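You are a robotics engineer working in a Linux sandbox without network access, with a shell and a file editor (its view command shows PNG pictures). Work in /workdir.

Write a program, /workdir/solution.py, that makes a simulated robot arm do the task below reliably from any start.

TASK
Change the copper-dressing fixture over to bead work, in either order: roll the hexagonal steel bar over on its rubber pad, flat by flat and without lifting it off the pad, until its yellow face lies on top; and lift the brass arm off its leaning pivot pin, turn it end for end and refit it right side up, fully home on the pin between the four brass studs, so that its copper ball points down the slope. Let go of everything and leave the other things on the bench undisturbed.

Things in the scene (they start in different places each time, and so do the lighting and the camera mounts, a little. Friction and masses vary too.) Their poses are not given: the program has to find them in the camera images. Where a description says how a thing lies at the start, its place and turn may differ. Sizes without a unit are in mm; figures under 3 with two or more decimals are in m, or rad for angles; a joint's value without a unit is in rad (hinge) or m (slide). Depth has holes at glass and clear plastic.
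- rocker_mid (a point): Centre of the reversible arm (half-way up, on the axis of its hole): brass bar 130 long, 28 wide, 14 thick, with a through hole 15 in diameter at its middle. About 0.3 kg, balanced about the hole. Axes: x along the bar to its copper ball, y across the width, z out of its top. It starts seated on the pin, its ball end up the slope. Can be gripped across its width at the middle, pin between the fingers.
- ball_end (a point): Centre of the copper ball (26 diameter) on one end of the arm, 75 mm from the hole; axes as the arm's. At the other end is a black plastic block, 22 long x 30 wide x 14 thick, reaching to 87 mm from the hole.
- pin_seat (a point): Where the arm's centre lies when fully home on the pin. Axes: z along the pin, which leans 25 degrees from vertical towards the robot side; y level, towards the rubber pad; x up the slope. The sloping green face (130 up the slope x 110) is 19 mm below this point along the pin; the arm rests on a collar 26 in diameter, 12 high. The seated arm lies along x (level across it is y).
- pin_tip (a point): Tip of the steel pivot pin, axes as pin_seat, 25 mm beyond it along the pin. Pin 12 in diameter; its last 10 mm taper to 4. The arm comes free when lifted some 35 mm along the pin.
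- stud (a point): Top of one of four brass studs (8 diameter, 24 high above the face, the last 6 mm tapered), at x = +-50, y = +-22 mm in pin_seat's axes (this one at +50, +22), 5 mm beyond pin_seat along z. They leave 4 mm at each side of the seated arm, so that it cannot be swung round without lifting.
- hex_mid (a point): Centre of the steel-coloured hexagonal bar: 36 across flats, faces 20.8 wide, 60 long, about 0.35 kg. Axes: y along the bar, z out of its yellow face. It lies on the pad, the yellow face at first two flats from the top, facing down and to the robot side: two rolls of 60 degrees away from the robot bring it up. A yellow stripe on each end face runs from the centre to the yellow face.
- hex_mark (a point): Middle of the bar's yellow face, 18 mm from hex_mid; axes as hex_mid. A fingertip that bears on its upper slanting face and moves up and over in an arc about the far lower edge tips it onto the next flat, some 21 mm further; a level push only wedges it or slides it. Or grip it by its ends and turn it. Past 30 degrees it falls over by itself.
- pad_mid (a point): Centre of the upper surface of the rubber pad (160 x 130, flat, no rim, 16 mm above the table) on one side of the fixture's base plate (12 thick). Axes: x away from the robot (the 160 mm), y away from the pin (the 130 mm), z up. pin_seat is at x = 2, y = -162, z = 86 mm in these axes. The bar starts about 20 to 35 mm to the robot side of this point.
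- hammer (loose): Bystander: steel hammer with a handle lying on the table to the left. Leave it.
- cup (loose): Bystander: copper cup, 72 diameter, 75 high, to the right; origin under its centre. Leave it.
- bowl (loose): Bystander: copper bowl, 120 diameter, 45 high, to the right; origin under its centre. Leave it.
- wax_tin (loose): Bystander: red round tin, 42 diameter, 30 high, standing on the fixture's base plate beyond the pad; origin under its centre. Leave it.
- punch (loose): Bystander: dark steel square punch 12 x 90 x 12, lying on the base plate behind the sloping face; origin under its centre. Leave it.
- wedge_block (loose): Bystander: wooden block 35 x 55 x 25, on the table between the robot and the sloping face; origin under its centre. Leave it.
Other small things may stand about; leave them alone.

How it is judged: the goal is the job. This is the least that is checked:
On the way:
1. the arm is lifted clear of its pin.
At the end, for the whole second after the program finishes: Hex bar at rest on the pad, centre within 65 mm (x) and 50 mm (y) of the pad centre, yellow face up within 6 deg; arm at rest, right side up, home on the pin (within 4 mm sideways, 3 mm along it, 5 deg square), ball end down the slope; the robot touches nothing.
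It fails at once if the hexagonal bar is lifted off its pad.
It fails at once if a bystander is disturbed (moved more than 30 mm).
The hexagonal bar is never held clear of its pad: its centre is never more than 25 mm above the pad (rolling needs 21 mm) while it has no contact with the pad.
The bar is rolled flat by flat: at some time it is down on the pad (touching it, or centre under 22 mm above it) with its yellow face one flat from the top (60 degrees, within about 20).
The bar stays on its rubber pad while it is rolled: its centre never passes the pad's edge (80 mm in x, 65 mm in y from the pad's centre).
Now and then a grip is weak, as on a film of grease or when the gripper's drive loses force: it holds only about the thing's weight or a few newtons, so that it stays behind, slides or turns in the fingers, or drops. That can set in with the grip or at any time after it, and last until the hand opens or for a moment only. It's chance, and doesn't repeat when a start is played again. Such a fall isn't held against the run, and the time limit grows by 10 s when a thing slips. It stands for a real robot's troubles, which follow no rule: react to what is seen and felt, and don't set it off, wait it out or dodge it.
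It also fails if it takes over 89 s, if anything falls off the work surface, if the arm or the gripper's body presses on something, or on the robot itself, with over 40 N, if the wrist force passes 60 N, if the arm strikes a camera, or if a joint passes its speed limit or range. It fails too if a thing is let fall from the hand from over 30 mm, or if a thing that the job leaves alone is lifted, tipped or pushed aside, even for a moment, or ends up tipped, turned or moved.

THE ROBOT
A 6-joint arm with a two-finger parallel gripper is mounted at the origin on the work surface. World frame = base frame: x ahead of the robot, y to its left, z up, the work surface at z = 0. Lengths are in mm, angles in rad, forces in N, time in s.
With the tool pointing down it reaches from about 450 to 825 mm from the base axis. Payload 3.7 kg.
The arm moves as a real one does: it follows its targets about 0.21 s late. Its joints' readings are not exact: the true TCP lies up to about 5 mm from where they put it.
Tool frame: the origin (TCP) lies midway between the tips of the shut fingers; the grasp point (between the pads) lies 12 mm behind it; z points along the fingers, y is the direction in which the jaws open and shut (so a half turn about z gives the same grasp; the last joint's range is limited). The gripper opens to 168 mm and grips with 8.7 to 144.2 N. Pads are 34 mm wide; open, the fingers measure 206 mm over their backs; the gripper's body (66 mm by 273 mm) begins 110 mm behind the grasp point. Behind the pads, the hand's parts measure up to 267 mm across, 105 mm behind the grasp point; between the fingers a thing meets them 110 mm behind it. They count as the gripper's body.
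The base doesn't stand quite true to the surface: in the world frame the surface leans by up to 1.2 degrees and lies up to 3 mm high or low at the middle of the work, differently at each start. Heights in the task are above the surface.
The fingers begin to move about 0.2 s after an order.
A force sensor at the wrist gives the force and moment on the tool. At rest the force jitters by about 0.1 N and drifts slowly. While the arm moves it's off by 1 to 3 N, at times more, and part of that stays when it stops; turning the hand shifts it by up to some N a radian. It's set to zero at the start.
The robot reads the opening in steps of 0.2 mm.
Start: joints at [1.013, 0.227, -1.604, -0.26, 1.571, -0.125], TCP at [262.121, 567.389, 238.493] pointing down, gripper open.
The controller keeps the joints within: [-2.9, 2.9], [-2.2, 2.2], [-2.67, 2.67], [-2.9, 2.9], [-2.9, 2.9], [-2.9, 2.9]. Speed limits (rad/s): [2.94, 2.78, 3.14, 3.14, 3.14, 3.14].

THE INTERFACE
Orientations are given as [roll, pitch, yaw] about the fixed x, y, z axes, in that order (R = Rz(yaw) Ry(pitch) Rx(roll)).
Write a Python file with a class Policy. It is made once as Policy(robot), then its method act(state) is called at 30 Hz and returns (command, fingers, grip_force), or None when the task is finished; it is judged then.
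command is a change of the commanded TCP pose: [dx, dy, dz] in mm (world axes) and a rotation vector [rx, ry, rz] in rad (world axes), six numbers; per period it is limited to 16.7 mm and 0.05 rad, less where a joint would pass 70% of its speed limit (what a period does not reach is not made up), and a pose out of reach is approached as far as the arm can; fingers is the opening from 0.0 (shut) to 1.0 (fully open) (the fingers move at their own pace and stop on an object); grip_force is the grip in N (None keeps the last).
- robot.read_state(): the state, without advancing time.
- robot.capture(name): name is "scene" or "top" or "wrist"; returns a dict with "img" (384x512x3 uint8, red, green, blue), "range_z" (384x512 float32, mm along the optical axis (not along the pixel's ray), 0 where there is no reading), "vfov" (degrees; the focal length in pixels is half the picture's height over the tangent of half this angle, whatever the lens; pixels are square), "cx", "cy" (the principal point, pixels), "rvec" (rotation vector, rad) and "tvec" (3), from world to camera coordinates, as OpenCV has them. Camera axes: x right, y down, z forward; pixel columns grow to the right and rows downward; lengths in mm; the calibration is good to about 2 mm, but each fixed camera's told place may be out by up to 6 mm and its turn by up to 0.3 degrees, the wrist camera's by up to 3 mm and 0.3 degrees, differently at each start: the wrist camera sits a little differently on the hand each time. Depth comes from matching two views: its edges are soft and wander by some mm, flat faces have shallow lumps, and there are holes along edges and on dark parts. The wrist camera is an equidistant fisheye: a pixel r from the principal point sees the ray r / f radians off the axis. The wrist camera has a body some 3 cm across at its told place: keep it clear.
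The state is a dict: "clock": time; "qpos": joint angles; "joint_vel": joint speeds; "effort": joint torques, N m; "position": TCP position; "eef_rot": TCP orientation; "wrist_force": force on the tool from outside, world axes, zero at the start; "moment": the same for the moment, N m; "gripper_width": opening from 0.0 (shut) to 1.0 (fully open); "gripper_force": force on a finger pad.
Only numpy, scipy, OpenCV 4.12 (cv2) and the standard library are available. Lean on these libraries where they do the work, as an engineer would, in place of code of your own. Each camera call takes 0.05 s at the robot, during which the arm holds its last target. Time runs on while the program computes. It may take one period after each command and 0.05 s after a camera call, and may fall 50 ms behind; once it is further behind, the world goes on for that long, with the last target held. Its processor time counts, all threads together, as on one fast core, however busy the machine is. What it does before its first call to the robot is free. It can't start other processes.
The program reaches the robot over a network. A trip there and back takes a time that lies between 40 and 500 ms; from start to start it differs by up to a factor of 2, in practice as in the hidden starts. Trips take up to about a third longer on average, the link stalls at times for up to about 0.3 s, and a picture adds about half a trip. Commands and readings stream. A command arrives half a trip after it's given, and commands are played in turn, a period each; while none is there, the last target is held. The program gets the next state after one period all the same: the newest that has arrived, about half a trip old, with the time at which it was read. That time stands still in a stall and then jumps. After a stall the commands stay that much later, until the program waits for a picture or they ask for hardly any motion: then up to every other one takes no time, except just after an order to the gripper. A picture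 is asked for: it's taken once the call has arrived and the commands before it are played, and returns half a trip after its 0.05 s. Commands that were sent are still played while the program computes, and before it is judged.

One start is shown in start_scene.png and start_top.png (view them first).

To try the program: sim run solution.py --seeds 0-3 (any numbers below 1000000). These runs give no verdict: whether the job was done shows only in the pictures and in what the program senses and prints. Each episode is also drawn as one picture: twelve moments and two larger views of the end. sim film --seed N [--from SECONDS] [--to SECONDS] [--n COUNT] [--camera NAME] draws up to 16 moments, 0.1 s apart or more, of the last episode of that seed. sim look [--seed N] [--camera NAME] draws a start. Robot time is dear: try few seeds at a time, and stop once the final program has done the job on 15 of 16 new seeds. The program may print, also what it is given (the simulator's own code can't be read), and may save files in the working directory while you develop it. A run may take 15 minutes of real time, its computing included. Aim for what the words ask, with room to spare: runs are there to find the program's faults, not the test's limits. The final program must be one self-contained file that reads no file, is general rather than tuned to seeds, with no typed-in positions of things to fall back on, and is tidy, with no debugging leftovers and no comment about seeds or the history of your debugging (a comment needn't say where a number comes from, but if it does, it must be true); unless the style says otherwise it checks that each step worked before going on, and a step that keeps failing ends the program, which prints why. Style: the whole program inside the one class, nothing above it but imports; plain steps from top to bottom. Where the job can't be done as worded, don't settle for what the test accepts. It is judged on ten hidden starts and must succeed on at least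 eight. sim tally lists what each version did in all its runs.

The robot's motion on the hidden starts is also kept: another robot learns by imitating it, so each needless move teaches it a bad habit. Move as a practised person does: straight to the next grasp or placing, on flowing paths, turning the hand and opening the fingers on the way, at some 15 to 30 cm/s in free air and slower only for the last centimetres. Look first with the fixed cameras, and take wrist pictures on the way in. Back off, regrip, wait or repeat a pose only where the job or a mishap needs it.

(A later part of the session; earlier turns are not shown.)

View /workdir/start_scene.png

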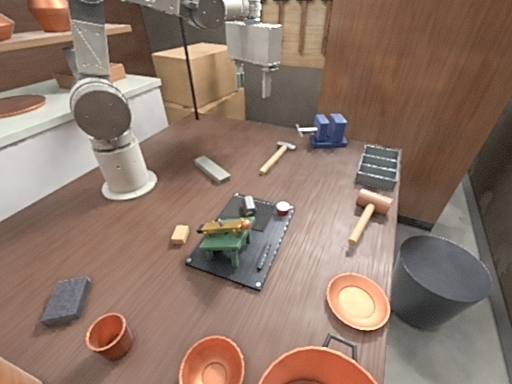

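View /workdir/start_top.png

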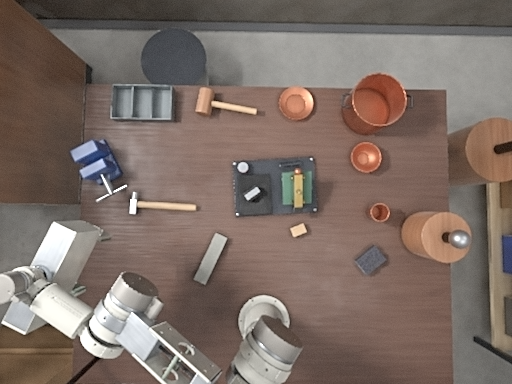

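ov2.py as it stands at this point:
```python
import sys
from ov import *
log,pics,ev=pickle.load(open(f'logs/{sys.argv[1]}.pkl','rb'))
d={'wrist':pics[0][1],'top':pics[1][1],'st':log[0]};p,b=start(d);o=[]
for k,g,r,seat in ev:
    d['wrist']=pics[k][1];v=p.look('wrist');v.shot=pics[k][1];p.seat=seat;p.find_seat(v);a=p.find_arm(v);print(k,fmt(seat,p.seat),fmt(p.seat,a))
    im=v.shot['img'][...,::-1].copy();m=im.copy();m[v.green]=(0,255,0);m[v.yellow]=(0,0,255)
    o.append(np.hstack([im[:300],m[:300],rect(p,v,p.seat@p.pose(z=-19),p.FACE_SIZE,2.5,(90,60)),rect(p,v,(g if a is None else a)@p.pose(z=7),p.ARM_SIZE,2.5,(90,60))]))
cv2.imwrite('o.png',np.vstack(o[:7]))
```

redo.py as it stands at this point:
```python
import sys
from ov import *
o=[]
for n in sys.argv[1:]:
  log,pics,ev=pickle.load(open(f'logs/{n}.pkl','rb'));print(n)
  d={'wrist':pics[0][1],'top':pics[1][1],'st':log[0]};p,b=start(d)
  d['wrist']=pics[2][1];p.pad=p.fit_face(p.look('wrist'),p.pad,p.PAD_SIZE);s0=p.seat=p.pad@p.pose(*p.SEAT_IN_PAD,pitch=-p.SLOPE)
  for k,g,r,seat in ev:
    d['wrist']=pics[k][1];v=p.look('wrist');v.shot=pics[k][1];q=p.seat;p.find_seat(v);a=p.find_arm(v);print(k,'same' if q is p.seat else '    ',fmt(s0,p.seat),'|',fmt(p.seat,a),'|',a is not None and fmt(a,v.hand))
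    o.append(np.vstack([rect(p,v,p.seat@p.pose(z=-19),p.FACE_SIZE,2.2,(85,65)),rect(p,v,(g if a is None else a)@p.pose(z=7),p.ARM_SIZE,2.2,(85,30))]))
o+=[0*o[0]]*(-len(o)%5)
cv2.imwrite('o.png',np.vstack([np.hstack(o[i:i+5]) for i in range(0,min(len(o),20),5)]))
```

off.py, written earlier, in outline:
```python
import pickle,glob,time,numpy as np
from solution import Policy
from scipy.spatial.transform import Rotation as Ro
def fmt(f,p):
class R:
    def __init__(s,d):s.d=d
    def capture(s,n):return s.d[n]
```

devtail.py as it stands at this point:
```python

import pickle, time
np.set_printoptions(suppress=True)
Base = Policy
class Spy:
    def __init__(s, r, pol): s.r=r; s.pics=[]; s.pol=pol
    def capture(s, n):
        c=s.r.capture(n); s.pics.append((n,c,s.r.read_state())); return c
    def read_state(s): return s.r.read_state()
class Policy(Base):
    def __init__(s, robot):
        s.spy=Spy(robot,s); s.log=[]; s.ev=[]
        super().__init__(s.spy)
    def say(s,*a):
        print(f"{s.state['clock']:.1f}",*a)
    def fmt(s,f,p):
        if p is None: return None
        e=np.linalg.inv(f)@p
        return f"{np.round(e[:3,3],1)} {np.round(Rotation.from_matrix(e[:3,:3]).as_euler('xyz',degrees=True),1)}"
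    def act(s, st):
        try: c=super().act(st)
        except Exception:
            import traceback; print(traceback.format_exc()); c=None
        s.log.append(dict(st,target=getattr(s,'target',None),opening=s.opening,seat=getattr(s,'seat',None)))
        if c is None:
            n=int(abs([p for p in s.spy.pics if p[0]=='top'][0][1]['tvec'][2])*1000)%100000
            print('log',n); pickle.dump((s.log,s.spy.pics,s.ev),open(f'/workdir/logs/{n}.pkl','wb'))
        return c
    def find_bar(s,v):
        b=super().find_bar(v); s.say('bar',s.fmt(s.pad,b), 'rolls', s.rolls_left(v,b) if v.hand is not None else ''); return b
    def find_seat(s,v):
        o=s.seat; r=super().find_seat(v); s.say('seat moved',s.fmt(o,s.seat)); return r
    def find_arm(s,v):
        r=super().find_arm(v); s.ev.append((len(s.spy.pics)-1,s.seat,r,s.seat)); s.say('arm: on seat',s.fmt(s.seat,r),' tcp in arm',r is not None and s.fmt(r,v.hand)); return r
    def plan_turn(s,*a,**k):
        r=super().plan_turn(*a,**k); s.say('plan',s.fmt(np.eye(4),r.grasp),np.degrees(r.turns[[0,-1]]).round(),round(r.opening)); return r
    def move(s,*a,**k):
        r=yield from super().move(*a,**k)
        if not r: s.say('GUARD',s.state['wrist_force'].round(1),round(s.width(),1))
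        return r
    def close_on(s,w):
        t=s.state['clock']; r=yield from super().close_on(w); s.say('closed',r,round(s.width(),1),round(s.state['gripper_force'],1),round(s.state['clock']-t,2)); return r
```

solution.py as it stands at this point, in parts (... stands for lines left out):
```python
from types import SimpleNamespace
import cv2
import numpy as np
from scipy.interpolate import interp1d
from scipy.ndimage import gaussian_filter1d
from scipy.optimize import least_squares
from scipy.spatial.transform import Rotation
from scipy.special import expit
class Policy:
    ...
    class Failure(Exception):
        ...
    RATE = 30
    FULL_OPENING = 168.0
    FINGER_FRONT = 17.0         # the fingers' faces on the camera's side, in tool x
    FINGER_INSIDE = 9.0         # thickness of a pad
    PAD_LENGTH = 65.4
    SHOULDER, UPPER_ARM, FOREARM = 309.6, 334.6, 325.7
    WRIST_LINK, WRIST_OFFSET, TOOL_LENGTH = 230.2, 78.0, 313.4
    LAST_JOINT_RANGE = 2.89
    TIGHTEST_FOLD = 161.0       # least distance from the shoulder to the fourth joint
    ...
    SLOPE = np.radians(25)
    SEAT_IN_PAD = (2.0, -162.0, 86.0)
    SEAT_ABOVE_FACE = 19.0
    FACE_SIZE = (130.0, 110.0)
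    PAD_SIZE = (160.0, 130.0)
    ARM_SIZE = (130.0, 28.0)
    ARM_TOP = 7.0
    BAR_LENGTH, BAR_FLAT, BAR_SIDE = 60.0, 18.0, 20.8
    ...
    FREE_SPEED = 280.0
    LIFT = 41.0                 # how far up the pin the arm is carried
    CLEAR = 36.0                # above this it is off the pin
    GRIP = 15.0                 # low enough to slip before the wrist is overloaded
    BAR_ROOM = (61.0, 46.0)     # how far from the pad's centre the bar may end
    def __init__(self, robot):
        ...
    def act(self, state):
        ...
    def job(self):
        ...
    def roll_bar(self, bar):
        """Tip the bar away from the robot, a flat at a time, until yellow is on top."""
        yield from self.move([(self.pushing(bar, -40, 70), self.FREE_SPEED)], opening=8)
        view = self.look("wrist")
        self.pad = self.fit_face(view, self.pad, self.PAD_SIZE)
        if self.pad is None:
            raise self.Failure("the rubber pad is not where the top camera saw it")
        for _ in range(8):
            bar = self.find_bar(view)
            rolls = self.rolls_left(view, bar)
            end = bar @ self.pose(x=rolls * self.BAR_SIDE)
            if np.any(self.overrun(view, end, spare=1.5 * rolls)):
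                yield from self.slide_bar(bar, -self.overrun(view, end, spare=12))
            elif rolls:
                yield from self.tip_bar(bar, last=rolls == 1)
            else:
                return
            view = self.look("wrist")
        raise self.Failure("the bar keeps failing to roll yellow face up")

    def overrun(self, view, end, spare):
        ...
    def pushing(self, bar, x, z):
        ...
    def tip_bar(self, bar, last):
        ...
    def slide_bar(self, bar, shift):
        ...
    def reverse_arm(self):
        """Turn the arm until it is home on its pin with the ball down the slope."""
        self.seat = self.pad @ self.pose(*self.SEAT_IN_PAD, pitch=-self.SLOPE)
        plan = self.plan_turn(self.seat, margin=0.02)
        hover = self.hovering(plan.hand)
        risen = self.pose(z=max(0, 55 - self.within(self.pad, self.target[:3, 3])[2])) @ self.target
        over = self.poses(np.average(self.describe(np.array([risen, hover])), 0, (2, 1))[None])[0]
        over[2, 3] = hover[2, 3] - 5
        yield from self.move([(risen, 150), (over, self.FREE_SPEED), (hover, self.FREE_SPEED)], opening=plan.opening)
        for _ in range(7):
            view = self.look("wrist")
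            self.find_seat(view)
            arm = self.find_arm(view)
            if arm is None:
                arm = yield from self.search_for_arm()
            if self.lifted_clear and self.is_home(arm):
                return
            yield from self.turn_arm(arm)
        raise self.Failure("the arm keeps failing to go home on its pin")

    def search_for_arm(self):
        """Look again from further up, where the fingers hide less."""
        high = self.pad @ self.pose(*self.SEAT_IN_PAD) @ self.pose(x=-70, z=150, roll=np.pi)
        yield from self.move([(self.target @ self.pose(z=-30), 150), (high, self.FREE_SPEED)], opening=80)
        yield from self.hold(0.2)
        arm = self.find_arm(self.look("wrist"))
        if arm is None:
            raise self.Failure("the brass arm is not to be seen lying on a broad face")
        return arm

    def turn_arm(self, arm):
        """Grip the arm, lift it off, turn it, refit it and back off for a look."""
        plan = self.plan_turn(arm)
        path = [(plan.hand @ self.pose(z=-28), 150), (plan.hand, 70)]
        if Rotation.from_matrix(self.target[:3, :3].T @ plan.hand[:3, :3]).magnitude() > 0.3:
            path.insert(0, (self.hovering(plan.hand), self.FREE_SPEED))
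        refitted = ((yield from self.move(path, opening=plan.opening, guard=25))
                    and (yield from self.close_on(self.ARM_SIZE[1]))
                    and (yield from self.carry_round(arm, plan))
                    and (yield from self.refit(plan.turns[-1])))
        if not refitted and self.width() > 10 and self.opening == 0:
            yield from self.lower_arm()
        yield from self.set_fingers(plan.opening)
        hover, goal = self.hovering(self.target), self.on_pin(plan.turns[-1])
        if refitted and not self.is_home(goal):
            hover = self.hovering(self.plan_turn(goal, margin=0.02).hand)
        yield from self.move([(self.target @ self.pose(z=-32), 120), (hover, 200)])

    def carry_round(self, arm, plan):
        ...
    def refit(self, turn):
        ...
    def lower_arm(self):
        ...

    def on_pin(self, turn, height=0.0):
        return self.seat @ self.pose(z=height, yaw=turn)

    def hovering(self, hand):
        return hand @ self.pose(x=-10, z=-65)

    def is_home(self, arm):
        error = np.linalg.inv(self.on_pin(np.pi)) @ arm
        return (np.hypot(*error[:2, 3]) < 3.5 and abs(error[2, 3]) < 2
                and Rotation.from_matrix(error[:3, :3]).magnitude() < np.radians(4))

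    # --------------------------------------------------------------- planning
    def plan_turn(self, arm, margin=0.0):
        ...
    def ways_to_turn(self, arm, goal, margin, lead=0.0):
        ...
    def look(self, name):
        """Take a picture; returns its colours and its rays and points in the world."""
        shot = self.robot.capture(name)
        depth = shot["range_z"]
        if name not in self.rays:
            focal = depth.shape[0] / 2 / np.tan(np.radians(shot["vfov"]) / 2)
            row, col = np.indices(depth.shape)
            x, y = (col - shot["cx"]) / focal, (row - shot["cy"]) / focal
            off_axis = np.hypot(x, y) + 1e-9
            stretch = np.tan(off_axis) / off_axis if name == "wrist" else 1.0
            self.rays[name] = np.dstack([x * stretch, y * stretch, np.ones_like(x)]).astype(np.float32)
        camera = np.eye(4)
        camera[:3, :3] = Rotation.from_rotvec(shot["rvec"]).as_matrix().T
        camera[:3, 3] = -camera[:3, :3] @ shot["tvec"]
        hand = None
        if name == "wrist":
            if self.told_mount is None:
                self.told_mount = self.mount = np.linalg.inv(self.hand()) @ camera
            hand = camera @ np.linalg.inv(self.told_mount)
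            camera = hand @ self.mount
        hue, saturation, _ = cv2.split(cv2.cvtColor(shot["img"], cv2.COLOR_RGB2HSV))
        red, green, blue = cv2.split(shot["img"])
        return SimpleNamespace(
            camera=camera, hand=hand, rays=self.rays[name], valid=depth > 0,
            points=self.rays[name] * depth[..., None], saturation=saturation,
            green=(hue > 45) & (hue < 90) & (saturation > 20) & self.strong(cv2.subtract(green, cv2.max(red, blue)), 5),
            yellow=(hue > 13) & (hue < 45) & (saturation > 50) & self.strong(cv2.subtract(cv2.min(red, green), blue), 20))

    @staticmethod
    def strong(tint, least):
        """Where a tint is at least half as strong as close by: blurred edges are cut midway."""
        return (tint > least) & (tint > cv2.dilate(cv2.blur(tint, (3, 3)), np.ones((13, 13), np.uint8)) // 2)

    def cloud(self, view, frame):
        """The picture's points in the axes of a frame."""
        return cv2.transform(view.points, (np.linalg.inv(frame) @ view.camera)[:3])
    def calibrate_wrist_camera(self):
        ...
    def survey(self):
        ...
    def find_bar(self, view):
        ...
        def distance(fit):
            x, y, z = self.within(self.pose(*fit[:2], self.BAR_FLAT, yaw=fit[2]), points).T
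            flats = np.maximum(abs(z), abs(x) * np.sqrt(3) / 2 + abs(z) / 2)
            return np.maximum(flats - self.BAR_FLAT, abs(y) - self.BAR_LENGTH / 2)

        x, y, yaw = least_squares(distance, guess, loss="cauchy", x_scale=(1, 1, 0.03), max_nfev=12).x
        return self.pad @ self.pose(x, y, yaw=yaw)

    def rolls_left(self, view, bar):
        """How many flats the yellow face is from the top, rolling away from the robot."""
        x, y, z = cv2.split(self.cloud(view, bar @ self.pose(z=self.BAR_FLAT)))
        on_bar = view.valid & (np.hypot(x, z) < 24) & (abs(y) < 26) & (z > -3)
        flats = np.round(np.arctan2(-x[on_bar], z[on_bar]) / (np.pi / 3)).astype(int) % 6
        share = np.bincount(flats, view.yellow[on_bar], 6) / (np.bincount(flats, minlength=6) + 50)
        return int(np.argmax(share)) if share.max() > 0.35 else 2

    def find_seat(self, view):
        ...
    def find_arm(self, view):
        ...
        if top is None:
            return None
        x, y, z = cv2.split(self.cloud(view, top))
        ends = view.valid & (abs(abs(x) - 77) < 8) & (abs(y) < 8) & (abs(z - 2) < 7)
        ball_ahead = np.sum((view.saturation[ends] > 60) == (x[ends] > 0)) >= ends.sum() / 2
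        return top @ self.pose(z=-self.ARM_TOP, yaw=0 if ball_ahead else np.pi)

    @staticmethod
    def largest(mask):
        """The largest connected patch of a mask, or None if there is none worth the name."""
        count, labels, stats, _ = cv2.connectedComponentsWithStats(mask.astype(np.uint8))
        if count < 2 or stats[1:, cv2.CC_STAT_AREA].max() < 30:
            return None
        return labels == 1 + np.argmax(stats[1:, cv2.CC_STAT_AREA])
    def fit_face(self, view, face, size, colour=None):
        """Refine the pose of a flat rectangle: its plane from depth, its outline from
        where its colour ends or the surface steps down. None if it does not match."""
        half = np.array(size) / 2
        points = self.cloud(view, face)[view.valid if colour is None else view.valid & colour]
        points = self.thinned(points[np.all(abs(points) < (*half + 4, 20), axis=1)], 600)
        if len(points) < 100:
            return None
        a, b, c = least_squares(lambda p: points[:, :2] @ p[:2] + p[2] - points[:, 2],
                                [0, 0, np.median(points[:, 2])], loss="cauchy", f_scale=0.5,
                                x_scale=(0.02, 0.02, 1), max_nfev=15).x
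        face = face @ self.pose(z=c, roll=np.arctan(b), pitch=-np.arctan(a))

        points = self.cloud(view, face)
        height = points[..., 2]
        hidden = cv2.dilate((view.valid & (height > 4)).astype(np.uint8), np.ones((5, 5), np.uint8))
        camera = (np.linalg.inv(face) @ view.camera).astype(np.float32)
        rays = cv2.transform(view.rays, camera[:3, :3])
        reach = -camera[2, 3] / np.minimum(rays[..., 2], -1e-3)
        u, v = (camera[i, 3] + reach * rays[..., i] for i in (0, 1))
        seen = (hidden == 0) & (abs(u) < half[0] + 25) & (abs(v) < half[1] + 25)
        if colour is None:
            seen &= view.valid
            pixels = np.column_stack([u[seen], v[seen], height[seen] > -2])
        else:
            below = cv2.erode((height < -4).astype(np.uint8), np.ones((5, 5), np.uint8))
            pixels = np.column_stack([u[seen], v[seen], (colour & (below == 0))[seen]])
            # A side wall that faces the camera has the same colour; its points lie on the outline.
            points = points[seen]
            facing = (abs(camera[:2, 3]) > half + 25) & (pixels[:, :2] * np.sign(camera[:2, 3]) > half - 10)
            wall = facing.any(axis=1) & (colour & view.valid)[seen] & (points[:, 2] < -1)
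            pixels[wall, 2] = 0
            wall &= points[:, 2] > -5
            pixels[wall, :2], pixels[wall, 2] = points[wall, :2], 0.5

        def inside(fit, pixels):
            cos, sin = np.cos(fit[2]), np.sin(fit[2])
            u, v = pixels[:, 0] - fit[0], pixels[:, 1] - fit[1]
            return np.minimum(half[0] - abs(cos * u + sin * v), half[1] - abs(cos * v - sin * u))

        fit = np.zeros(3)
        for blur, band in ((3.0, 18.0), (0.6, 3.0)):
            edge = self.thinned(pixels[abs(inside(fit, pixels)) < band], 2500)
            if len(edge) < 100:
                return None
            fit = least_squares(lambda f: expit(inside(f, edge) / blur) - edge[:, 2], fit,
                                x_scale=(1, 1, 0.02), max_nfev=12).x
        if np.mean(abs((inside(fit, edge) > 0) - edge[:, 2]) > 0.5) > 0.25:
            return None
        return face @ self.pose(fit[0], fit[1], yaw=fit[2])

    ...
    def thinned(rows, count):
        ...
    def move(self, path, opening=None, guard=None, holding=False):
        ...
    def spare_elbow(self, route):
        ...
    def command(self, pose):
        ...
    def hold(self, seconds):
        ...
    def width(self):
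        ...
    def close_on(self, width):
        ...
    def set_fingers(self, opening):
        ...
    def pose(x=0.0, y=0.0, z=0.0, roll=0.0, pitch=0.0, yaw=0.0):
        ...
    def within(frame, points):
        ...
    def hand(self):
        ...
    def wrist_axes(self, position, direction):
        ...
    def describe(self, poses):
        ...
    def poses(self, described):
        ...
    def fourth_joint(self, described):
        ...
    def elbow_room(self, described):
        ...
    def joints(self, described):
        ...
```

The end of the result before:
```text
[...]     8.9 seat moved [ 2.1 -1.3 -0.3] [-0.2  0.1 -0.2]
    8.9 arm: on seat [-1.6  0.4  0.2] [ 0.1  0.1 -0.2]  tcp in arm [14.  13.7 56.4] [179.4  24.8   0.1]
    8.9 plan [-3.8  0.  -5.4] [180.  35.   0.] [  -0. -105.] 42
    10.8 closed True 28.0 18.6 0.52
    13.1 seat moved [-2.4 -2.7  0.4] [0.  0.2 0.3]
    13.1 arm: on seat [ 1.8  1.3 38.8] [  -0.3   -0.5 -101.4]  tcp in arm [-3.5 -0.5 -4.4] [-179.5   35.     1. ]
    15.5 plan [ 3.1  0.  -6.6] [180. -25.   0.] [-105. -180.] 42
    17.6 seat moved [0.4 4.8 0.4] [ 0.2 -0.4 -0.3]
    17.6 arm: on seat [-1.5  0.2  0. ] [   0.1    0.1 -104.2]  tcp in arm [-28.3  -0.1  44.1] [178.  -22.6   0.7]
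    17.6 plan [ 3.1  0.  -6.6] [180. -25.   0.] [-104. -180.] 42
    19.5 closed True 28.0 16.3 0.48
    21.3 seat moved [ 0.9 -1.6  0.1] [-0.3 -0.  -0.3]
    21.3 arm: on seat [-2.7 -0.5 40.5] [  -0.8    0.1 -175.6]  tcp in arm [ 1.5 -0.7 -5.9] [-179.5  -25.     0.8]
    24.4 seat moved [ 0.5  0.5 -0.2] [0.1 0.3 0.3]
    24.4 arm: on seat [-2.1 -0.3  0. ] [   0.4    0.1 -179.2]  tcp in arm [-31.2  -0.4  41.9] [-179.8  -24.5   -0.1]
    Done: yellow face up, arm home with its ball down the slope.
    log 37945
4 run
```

```bash
cd /workdir; python3 ov2.py 37264
```

View /workdir/o.png

```text
5 [-0. -0.  0.] [ 0.1 -0.   0. ] [-1.6 -0.1  0.1] [-0.1 -0.  -0.2]
6 [-0.  -0.  -0.1] [-0.   0.  -0.1] None
7 [ 0.  -0.  -0.1] [-0.1  0.  -0. ] None
8 [ 3.8  2.8 -0.4] [-0.2 -0.4 -0.2] [-1.9  0.8  0.1] [  -1.5   -0.2 -105.8]
9 [ 0. -0. -0.] [0. 0. 0.] [-0.8 -4.  41.1] [   1.7    0.6 -175. ]
10 [ 0. -0. -0.] [ 0. -0. -0.] [-0.9 -0.2  0.1] [   0.2   -0.  -179.7]
```

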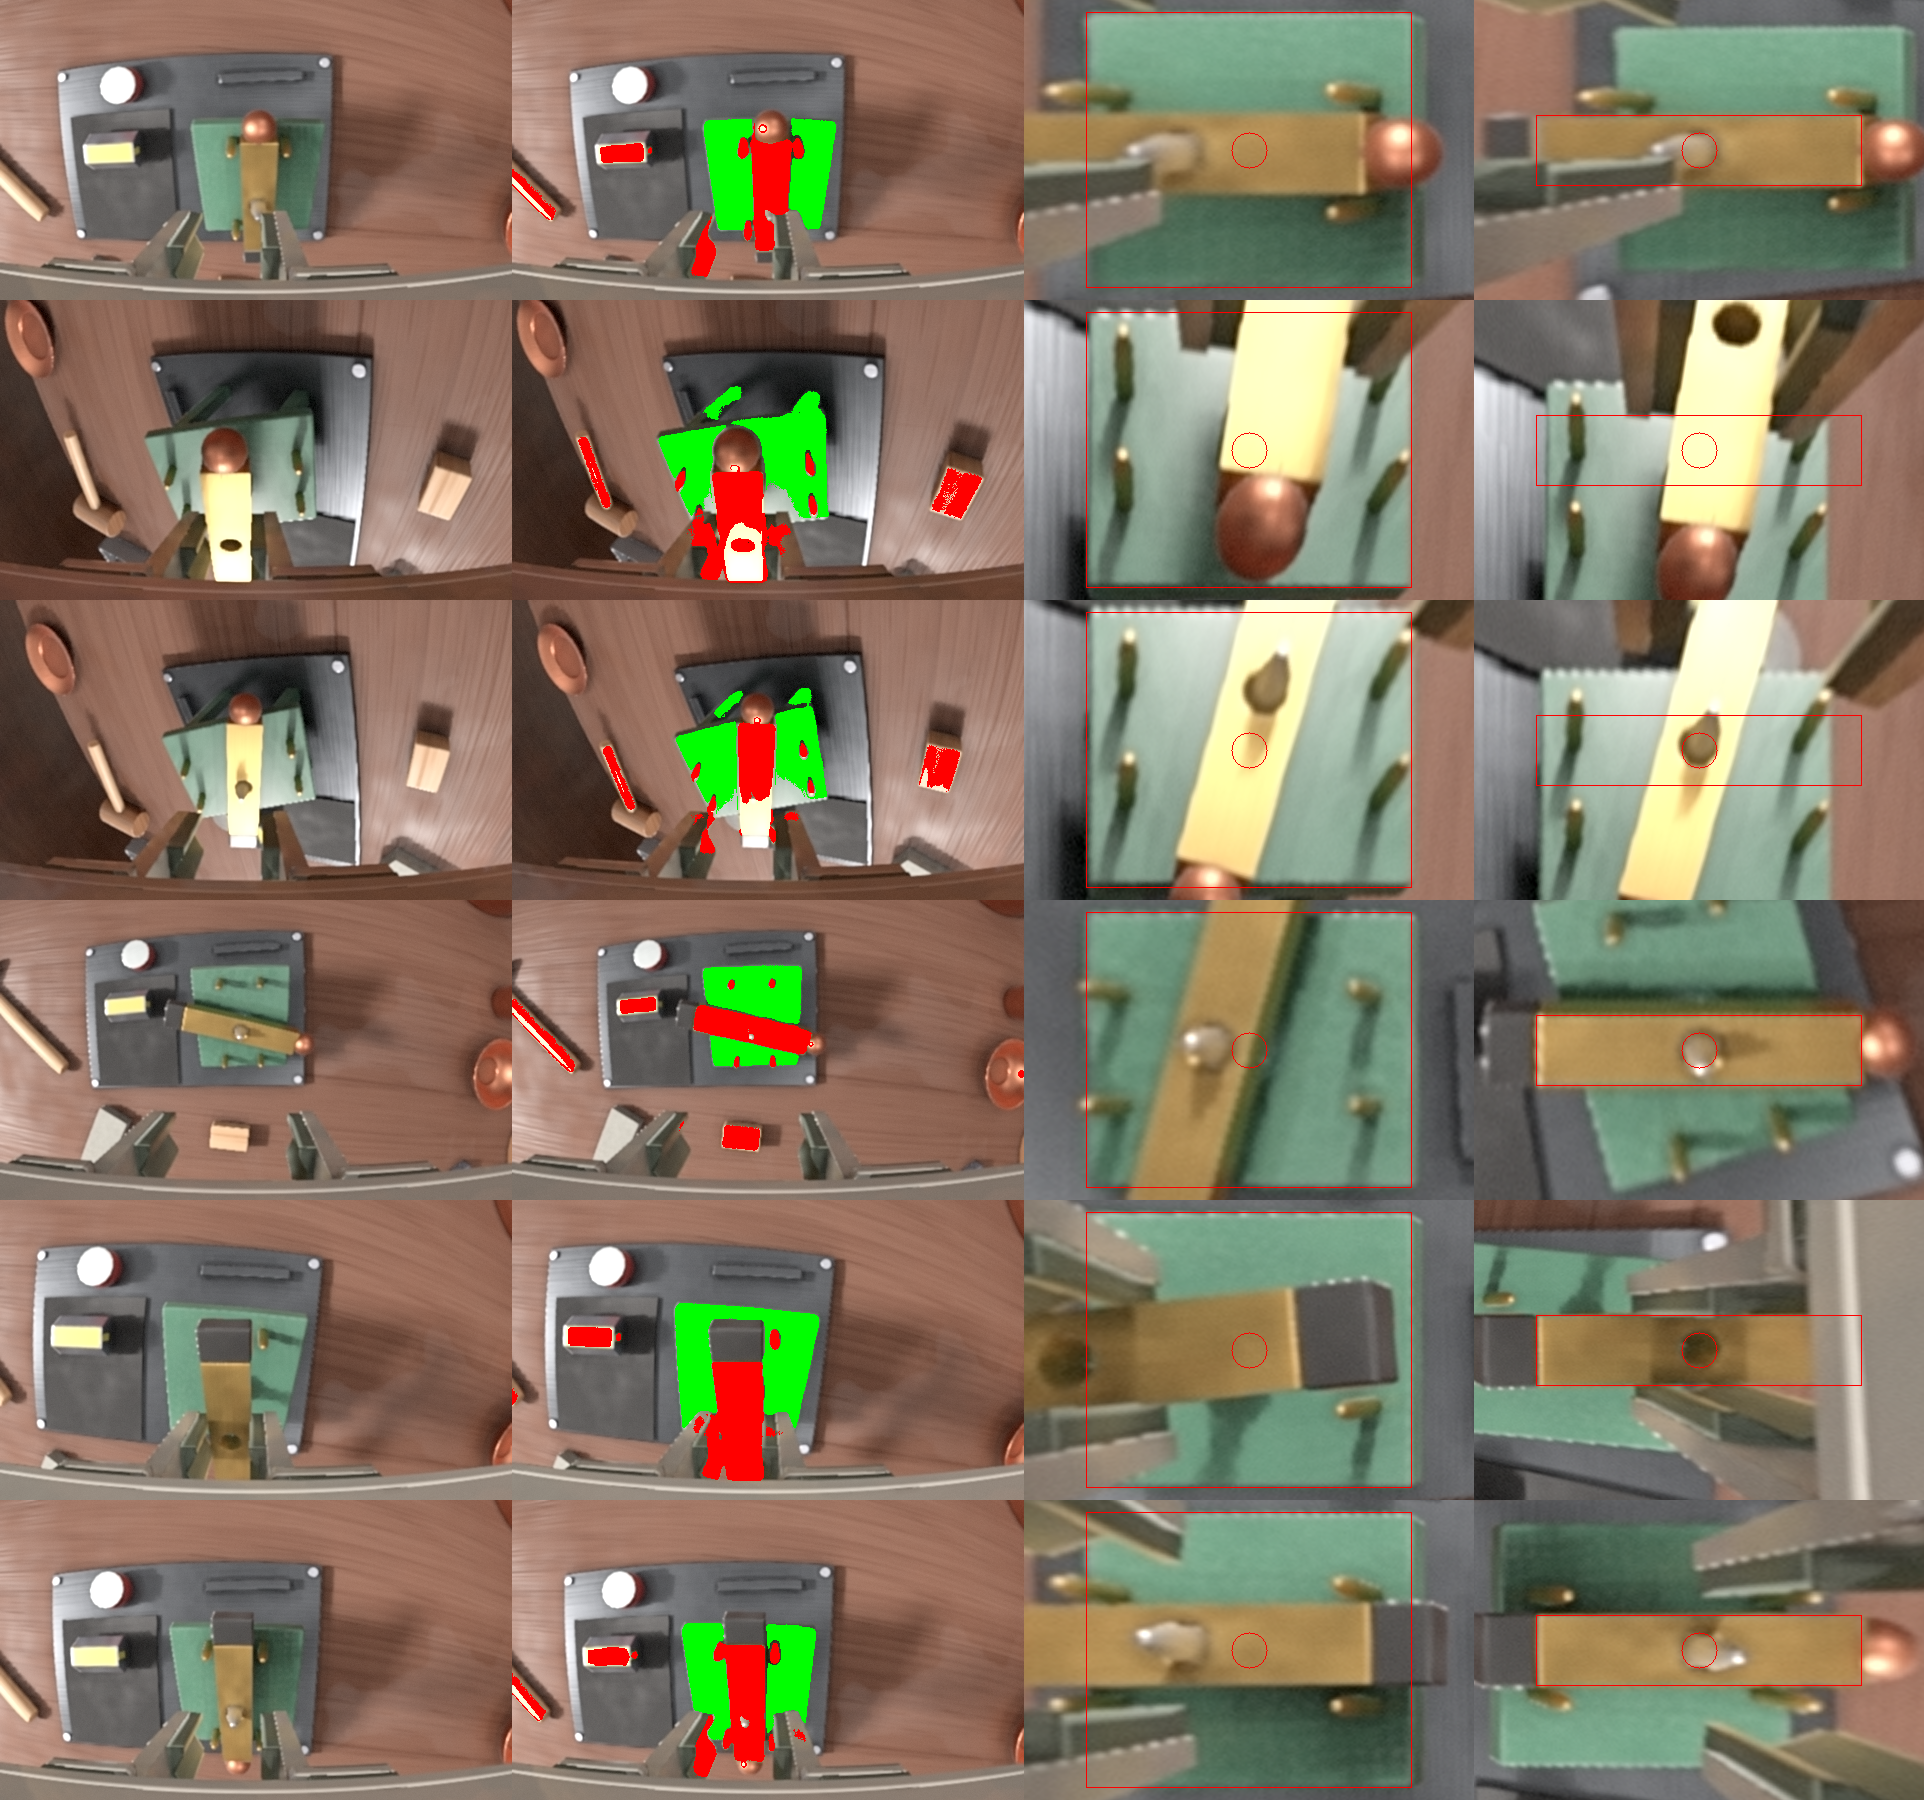

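```bash
cd /workdir; cp solution.py bak1.py; python3 - <<'E'
s=open('solution.py').read()
def rep(a,b):
    global s
    assert s.count(a)==1,(a,s.count(a))
    s=s.replace(a,b)
def between(a,b,new):
    global s
    i=s.index(a);j=s.index(b,i);s=s[:i]+new+s[j:]
between("        hue, saturation, _ = cv2.split","    @staticmethod\n    def strong",'''        hue, saturation, value = cv2.split(cv2.cvtColor(shot["img"], cv2.COLOR_RGB2HSV))
        red, green, blue = cv2.split(shot["img"])
        greenness, yellowness = cv2.subtract(green, cv2.max(red, blue)), cv2.subtract(cv2.min(red, green), blue)
        glaring_yellow = (green > 235) & (red > 245) & (yellowness > 15)
        return SimpleNamespace(
            camera=camera, hand=hand, rays=self.rays[name], valid=depth > 0,
            points=self.rays[name] * depth[..., None], saturation=saturation, bright=value > 175,
            green=(hue > 45) & (hue < 90) & (saturation > 20) & self.strong(greenness, 5),
            yellow=(hue > 11) & (hue < 45) & (saturation > 50) & self.strong(yellowness, 20) | glaring_yellow)

''')
rep('''            below = cv2.erode(''','''            seen &= colour | ~view.bright | (abs(height) > 1.5)    # glare hides the colour
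            below = cv2.erode(''')
between("        for _ in range(7):\n            view = self.look","    def search_for_arm",'''        for _ in range(10):
            view = self.look("wrist")
            self.find_seat(view)
            arm = self.find_arm(view)
            if arm is None:
                arm = yield from self.search_for_arm()
            if self.lifted_clear and self.is_home(arm):
                return
            plan = self.plan_turn(arm)
            if self.hovers_at(plan.hand):
                yield from self.turn_arm(arm, plan)
            else:
                yield from self.move([(self.hovering(plan.hand), 200)], opening=plan.opening, guard=25)
        raise self.Failure("the arm keeps failing to go home on its pin")

''')
rep('''        arm = self.find_arm(self.look("wrist"))
''','''        view = self.look("wrist")
        self.find_seat(view)
        arm = self.find_arm(view)
''')
between("    def turn_arm(","        refitted = (",'''    def turn_arm(self, arm, plan):
        """Grip the arm, lift it off, turn it, refit it and back off for a look."""
        path = [(plan.hand @ self.pose(z=-28), 150), (plan.hand, 70)]
''')
rep('''    def is_home(''','''    def hovers_at(self, hand):
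        off = np.linalg.inv(self.hovering(hand)) @ self.target
        return np.linalg.norm(off[:3, 3]) < 35 and Rotation.from_matrix(off[:3, :3]).magnitude() < 0.4

    def is_home(''')
rep("        for _ in range(8):\n            bar = self.find_bar(view)\n            rolls = self.rolls_left(view, bar)","        rolls = 2\n        for _ in range(8):\n            bar = self.find_bar(view)\n            rolls = self.rolls_left(view, bar, rolls)")
rep('''    def rolls_left(self, view, bar):
        """How many flats the yellow face is from the top, rolling away from the robot."""''','''    def rolls_left(self, view, bar, before):
        """How many flats the yellow face is from the top, rolling away from the robot.
        Unseen, it is underneath, unless it was about to come up and the top is in glare."""''')
rep("        return int(np.argmax(share)) if share.max() > 0.35 else 2",'''        if share.max() > 0.35:
            return int(np.argmax(share))
        return 0 if before <= 1 and view.white[on_bar][flats == 0].mean() > 0.5 else 2''')
rep("bright=value > 175,","\n            bright=value > 175, white=(green > 235) & (red > 245),")
s=s.replace("saturation=saturation, \n","saturation=saturation,\n")
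open('solution.py','w').write(s)
E
sed -i 's/s.rolls_left(v,b)/s.rolls_left(v,b,2)/' devtail.py; python3 redo.py 37264 37945 31774 25647 35197 34168 30774 36755; python3 - <<'E'
from off import *
import cv2
for f in sorted(glob.glob('logs/*')):
    log,pics,ev=pickle.load(open(f,'rb'))
    d={'wrist':pics[0][1],'top':pics[1][1],'st':log[0]};p,b=start(d);o=[]
    for k in range(2,ev[0][0]):
        d['wrist']=pics[k][1];v=p.look('wrist')
        if k==2:p.pad=p.fit_face(v,p.pad,p.PAD_SIZE)
        b=p.find_bar(v);x,y,z=cv2.split(p.cloud(v,b@p.pose(z=18)))
        on=v.valid&(np.hypot(x,z)<24)&(abs(y)<26)&(z>-3);fl=np.round(np.arctan2(-x,z)/(np.pi/3))
        o.append([round(float((on&(fl==q)&v.yellow).sum()/((on&(fl==q)).sum()+50)),2) for q in(-1,0,1)])
    print(f,o)
E
```

View /workdir/o.png

```text
37264
5      [ 2.3 -0.8 -0.3] [-0.4 -0.1 -0. ] | [-1.5 -0.1  0.1] [ 0.1  0.  -0.2] | [19.7 20.3 56.3] [179.4  29.2  -0. ]
6      [-0.4 -3.2  0.5] [-0.1  0.2  0.4] | [ 4.4  1.7 39. ] [   0.5   -1.2 -101.1] | [-2.7 -1.8 -5. ] [179.7  30.1   2.1]
7      [-0.8 -4.   0.5] [-0.2  0.3  0.3] | [-0.9  1.8  0.2] [  -0.3   -0.1 -105.7] | [15.8  6.3 77.1] [-179.    28.4    2.4]
8      [ 2.8 -1.3 -0. ] [-0.3 -0.3  0.1] | [-1.8  0.6  0.2] [  -1.1   -0.4 -105.8] | [  0.8  -3.4 164.9] [-179.7   23.9  105. ]
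9      [ 2.3 -0.6 -0. ] [-0.2 -0.1  0. ] | [-0.8 -3.7 41.1] [   1.7    0.6 -175.4] | [ 4.7  0.5 -5.1] [-178.2   25.5 -177.9]
10      [ 2.1 -0.6 -0.2] [-0.2 -0.1  0.1] | [-1.2 -0.2  0.2] [   0.5   -0.  -179.7] | [-15.9   1.   47.9] [-177.7   25.3 -178.5]
37945
5      [ 2.1 -1.3 -0.3] [-0.2  0.1 -0.2] | [-1.5  0.4  0.3] [ 0.2  0.  -0.2] | [14.  13.7 56.4] [179.4  24.8   0.1]
6      [-0.3 -4.   0.1] [-0.2  0.3  0.1] | [ 1.7  0.9 38.8] [  -0.3   -0.5 -101.5] | [-3.9 -0.5 -4.4] [-179.4   35.1    1.1]
7      [0.1 0.8 0.4] [ 0.1 -0.1 -0.2] | [-1.6 -0.1  0.1] [   0.    -0.  -104.2] | [-28.5  -0.1  44. ] [178.  -22.6   0.7]
8      [ 1.1 -0.8  0.6] [-0.2 -0.2 -0.5] | [-3.9 -0.5 40.5] [  -0.7    0.2 -175.5] | [ 0.3 -0.6 -5.9] [-179.5  -25.     0.8]
9      [ 1.6 -0.3  0.4] [-0.2  0.1 -0.2] | [-2.3 -0.2  0. ] [  -0.3    0.1 -179.1] | [-31.5  -0.8  41.8] [-179.   -24.5   -0.5]
31774
5      [ 2.6 -0.6 -0.4] [-0.1  0.  -0.1] | [-1.   0.   0.1] [-0.4  0.  -0.1] | [18.5  9.1 55.8] [-179.7   29.6    0.4]
6      [ 0.9  1.6 -0.4] [ 0.1 -0.3  0.1] | [ 0.  -1.4 37.5] [ 1.5 -0.5 83.6] | [-2.5 -1.1 -4.8] [179.2  30.1   0.7]
7      [ 0.7 -3.2  0.3] [-0.1  0.3  0.3] | [-1.  -0.3  0. ] [-0.7 -0.1 88.2] | [-14.9  -1.7  53.5] [-178.2   28.  -169.9]
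8      [ 2.4 -1.2 -0.3] [-0.3 -0.1  0.3] | [-2.8  0.6 40.4] [ -0.5  -0.4 173.3] | [ 3.9  0.7 -4.7] [ 179.7   29.9 -178.7]
9      [ 2.6 -0.7 -0.5] [-0.2  0.   0.2] | [-0.9 -0.8  0. ] [  -0.3   -0.  -179.8] | [-19.3  -0.8  47. ] [ 179.2   29.5 -179.3]
25647
5      [ 3.2 -1.4 -0.1] [-0.3 -0.2 -0.1] | [-1.3  0.4  0.1] [0.3 0.2 0.3] | [20.4 18.4 55.9] [178.9  29.   -1.3]
6      [-1.2  1.8 -0.2] [ 0.5  0.1 -0. ] | [ 4.2 -1.7 40.4] [ -0.4   0.3 116.2] | [-3.1 -1.2 -5.1] [-179.5   30.2    1.5]
7      [ 2.8 -3.   0.4] [-0.3 -0.   0.2] | [-1.   0.8  0.2] [ -0.1  -0.  120.4] | [-15.1   1.5  53.7] [-177.7   28.8 -174.7]
8      [3.4 0.  0.3] [-0.3  0.   0.4] | [-2.4 -1.4 40.4] [  0.6   0.2 172.5] | [ 1.9  0.6 -5.5] [-179.3   24.9 -178.6]
9      [3.4 0.2 0.2] [-0.2 -0.   0.3] | [-1.7  0.1  0.1] [  -0.2    0.2 -179.4] | [-18.8   1.2  47.8] [-179.6   24.9 -179.3]
35197
5      [-0.  -0.8  1. ] [-0.1 -0.1  0.7] | [-1.  -0.6  0.1] [ 0.4 -0.2 -0.6] | [11.3  5.8 54.8] [-179.8   -1.1 -168. ]
6      [ 0.1 -0.5  1.2] [ 0.1  0.1 -0.1] | [ 2.6 -2.1 40.6] [  0.5   0.2 175.7] | [ 2.9 -1.6 -7.8] [-179.7    0.   179.5]
7      [ 0.2 -0.8  1.2] [ 0.1 -0.   0.3] | [0.3 0.6 0. ] [  0.1   0.1 179.4] | [ 7.6 -1.  49. ] [-179.7   -0.2  179.6]
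34168
5      [ 1.3 -1.2  1.6] [-0.1 -0.5 -0.2] | [-0.9  0.3  0.1] [-0.1 -0.   0.3] | [ 9.8  6.7 54.5] [ 179.5   -1.3 -156.6]
6      [ 2.  -0.5  1.8] [0.1 0.  0.7] | [ 2.  -2.2 42.7] [  0.1   0.5 177. ] | [ 2.1 -2.6 -7.8] [179.9  -0.2 176.4]
7      [ 2.  -0.6  1.8] [0.1 0.2 0.4] | [-1.5  0.6  0.1] [   0.6    0.2 -179.8] | [ 5.2  0.6 44.8] [-179.6   -0.4 -179.9]
30774
5      [-0.5  0.8  0.4] [ 0.3 -0.1  0.6] | [-0.8 -0.7  0. ] [-0.3  0.2 -0.7] | [11.2  4.3 56.6] [ 180.    -0.6 -161.3]
6      [ 0.5 -0.1  0.4] [ 0.1 -0.1 -0.1] | [ 0.5  1.  42.5] [ -0.3  -0.5 170.1] | [ 1.1  0.4 -7.9] [ 179.9   -0.5 -175.6]
7      [ 0.5 -0.3  0.6] [ 0.1 -0.  -0.1] | [-0.7 -0.2 -0. ] [   0.3    0.1 -178.8] | [ 5.5  0.4 44.6] [-179.6   -0.7 -176.9]
36755
6      [ 0.8 -0.9  1.3] [-0.2 -0.2 -0.3] | [-0.9 -0.   0.1] [ 0.1  0.2 -0.1] | [-6.7 15.6 52.4] [179.6   2.9  -1.7]
7      [ 0.5 -0.6  1.3] [-0.1  0.2  0.1] | [ 0.2 -0.5 40. ] [   0.4    0.3 -175. ] | [ 0.6 -0.8 -7.6] [179.8  -0.1   0.9]
8      [ 0.6 -0.3  1.3] [0.1 0.2 0.3] | [-2.9 -0.   0. ] [  -0.4   -0.  -179.2] | [-11.   -0.   49.2] [-179.5    0.2   -0. ]
logs/11256.pkl [[0.0, 0.0, 0.0], [0.0, 0.0, 0.84], [0.0, 0.95, 0.03]]
logs/25647.pkl [[0.0, 0.0, 0.0], [0.0, 0.0, 0.82], [0.0, 0.9, 0.01]]
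logs/30774.pkl [[0.0, 0.0, 0.0], [0.0, 0.0, 0.84], [0.0, 0.91, 0.03]]
logs/31774.pkl [[0.0, 0.0, 0.0], [0.0, 0.0, 0.82], [0.0, 0.94, 0.05]]
logs/34168.pkl [[0.0, 0.0, 0.0], [0.0, 0.0, 0.85], [0.0, 0.92, 0.02]]
logs/35197.pkl [[0.0, 0.0, 0.0], [0.0, 0.0, 0.86], [0.01, 0.91, 0.02]]
logs/36755.pkl [[0.0, 0.0, 0.0], [0.0, 0.0, 0.0], [0.0, 0.01, 0.89], [0.0, 0.93, 0.03]]
logs/37264.pkl [[0.0, 0.0, 0.0], [0.0, 0.0, 0.83], [0.0, 0.93, 0.01]]
logs/37945.pkl [[0.0, 0.0, 0.0], [0.0, 0.0, 0.85], [0.0, 0.94, 0.02]]
```

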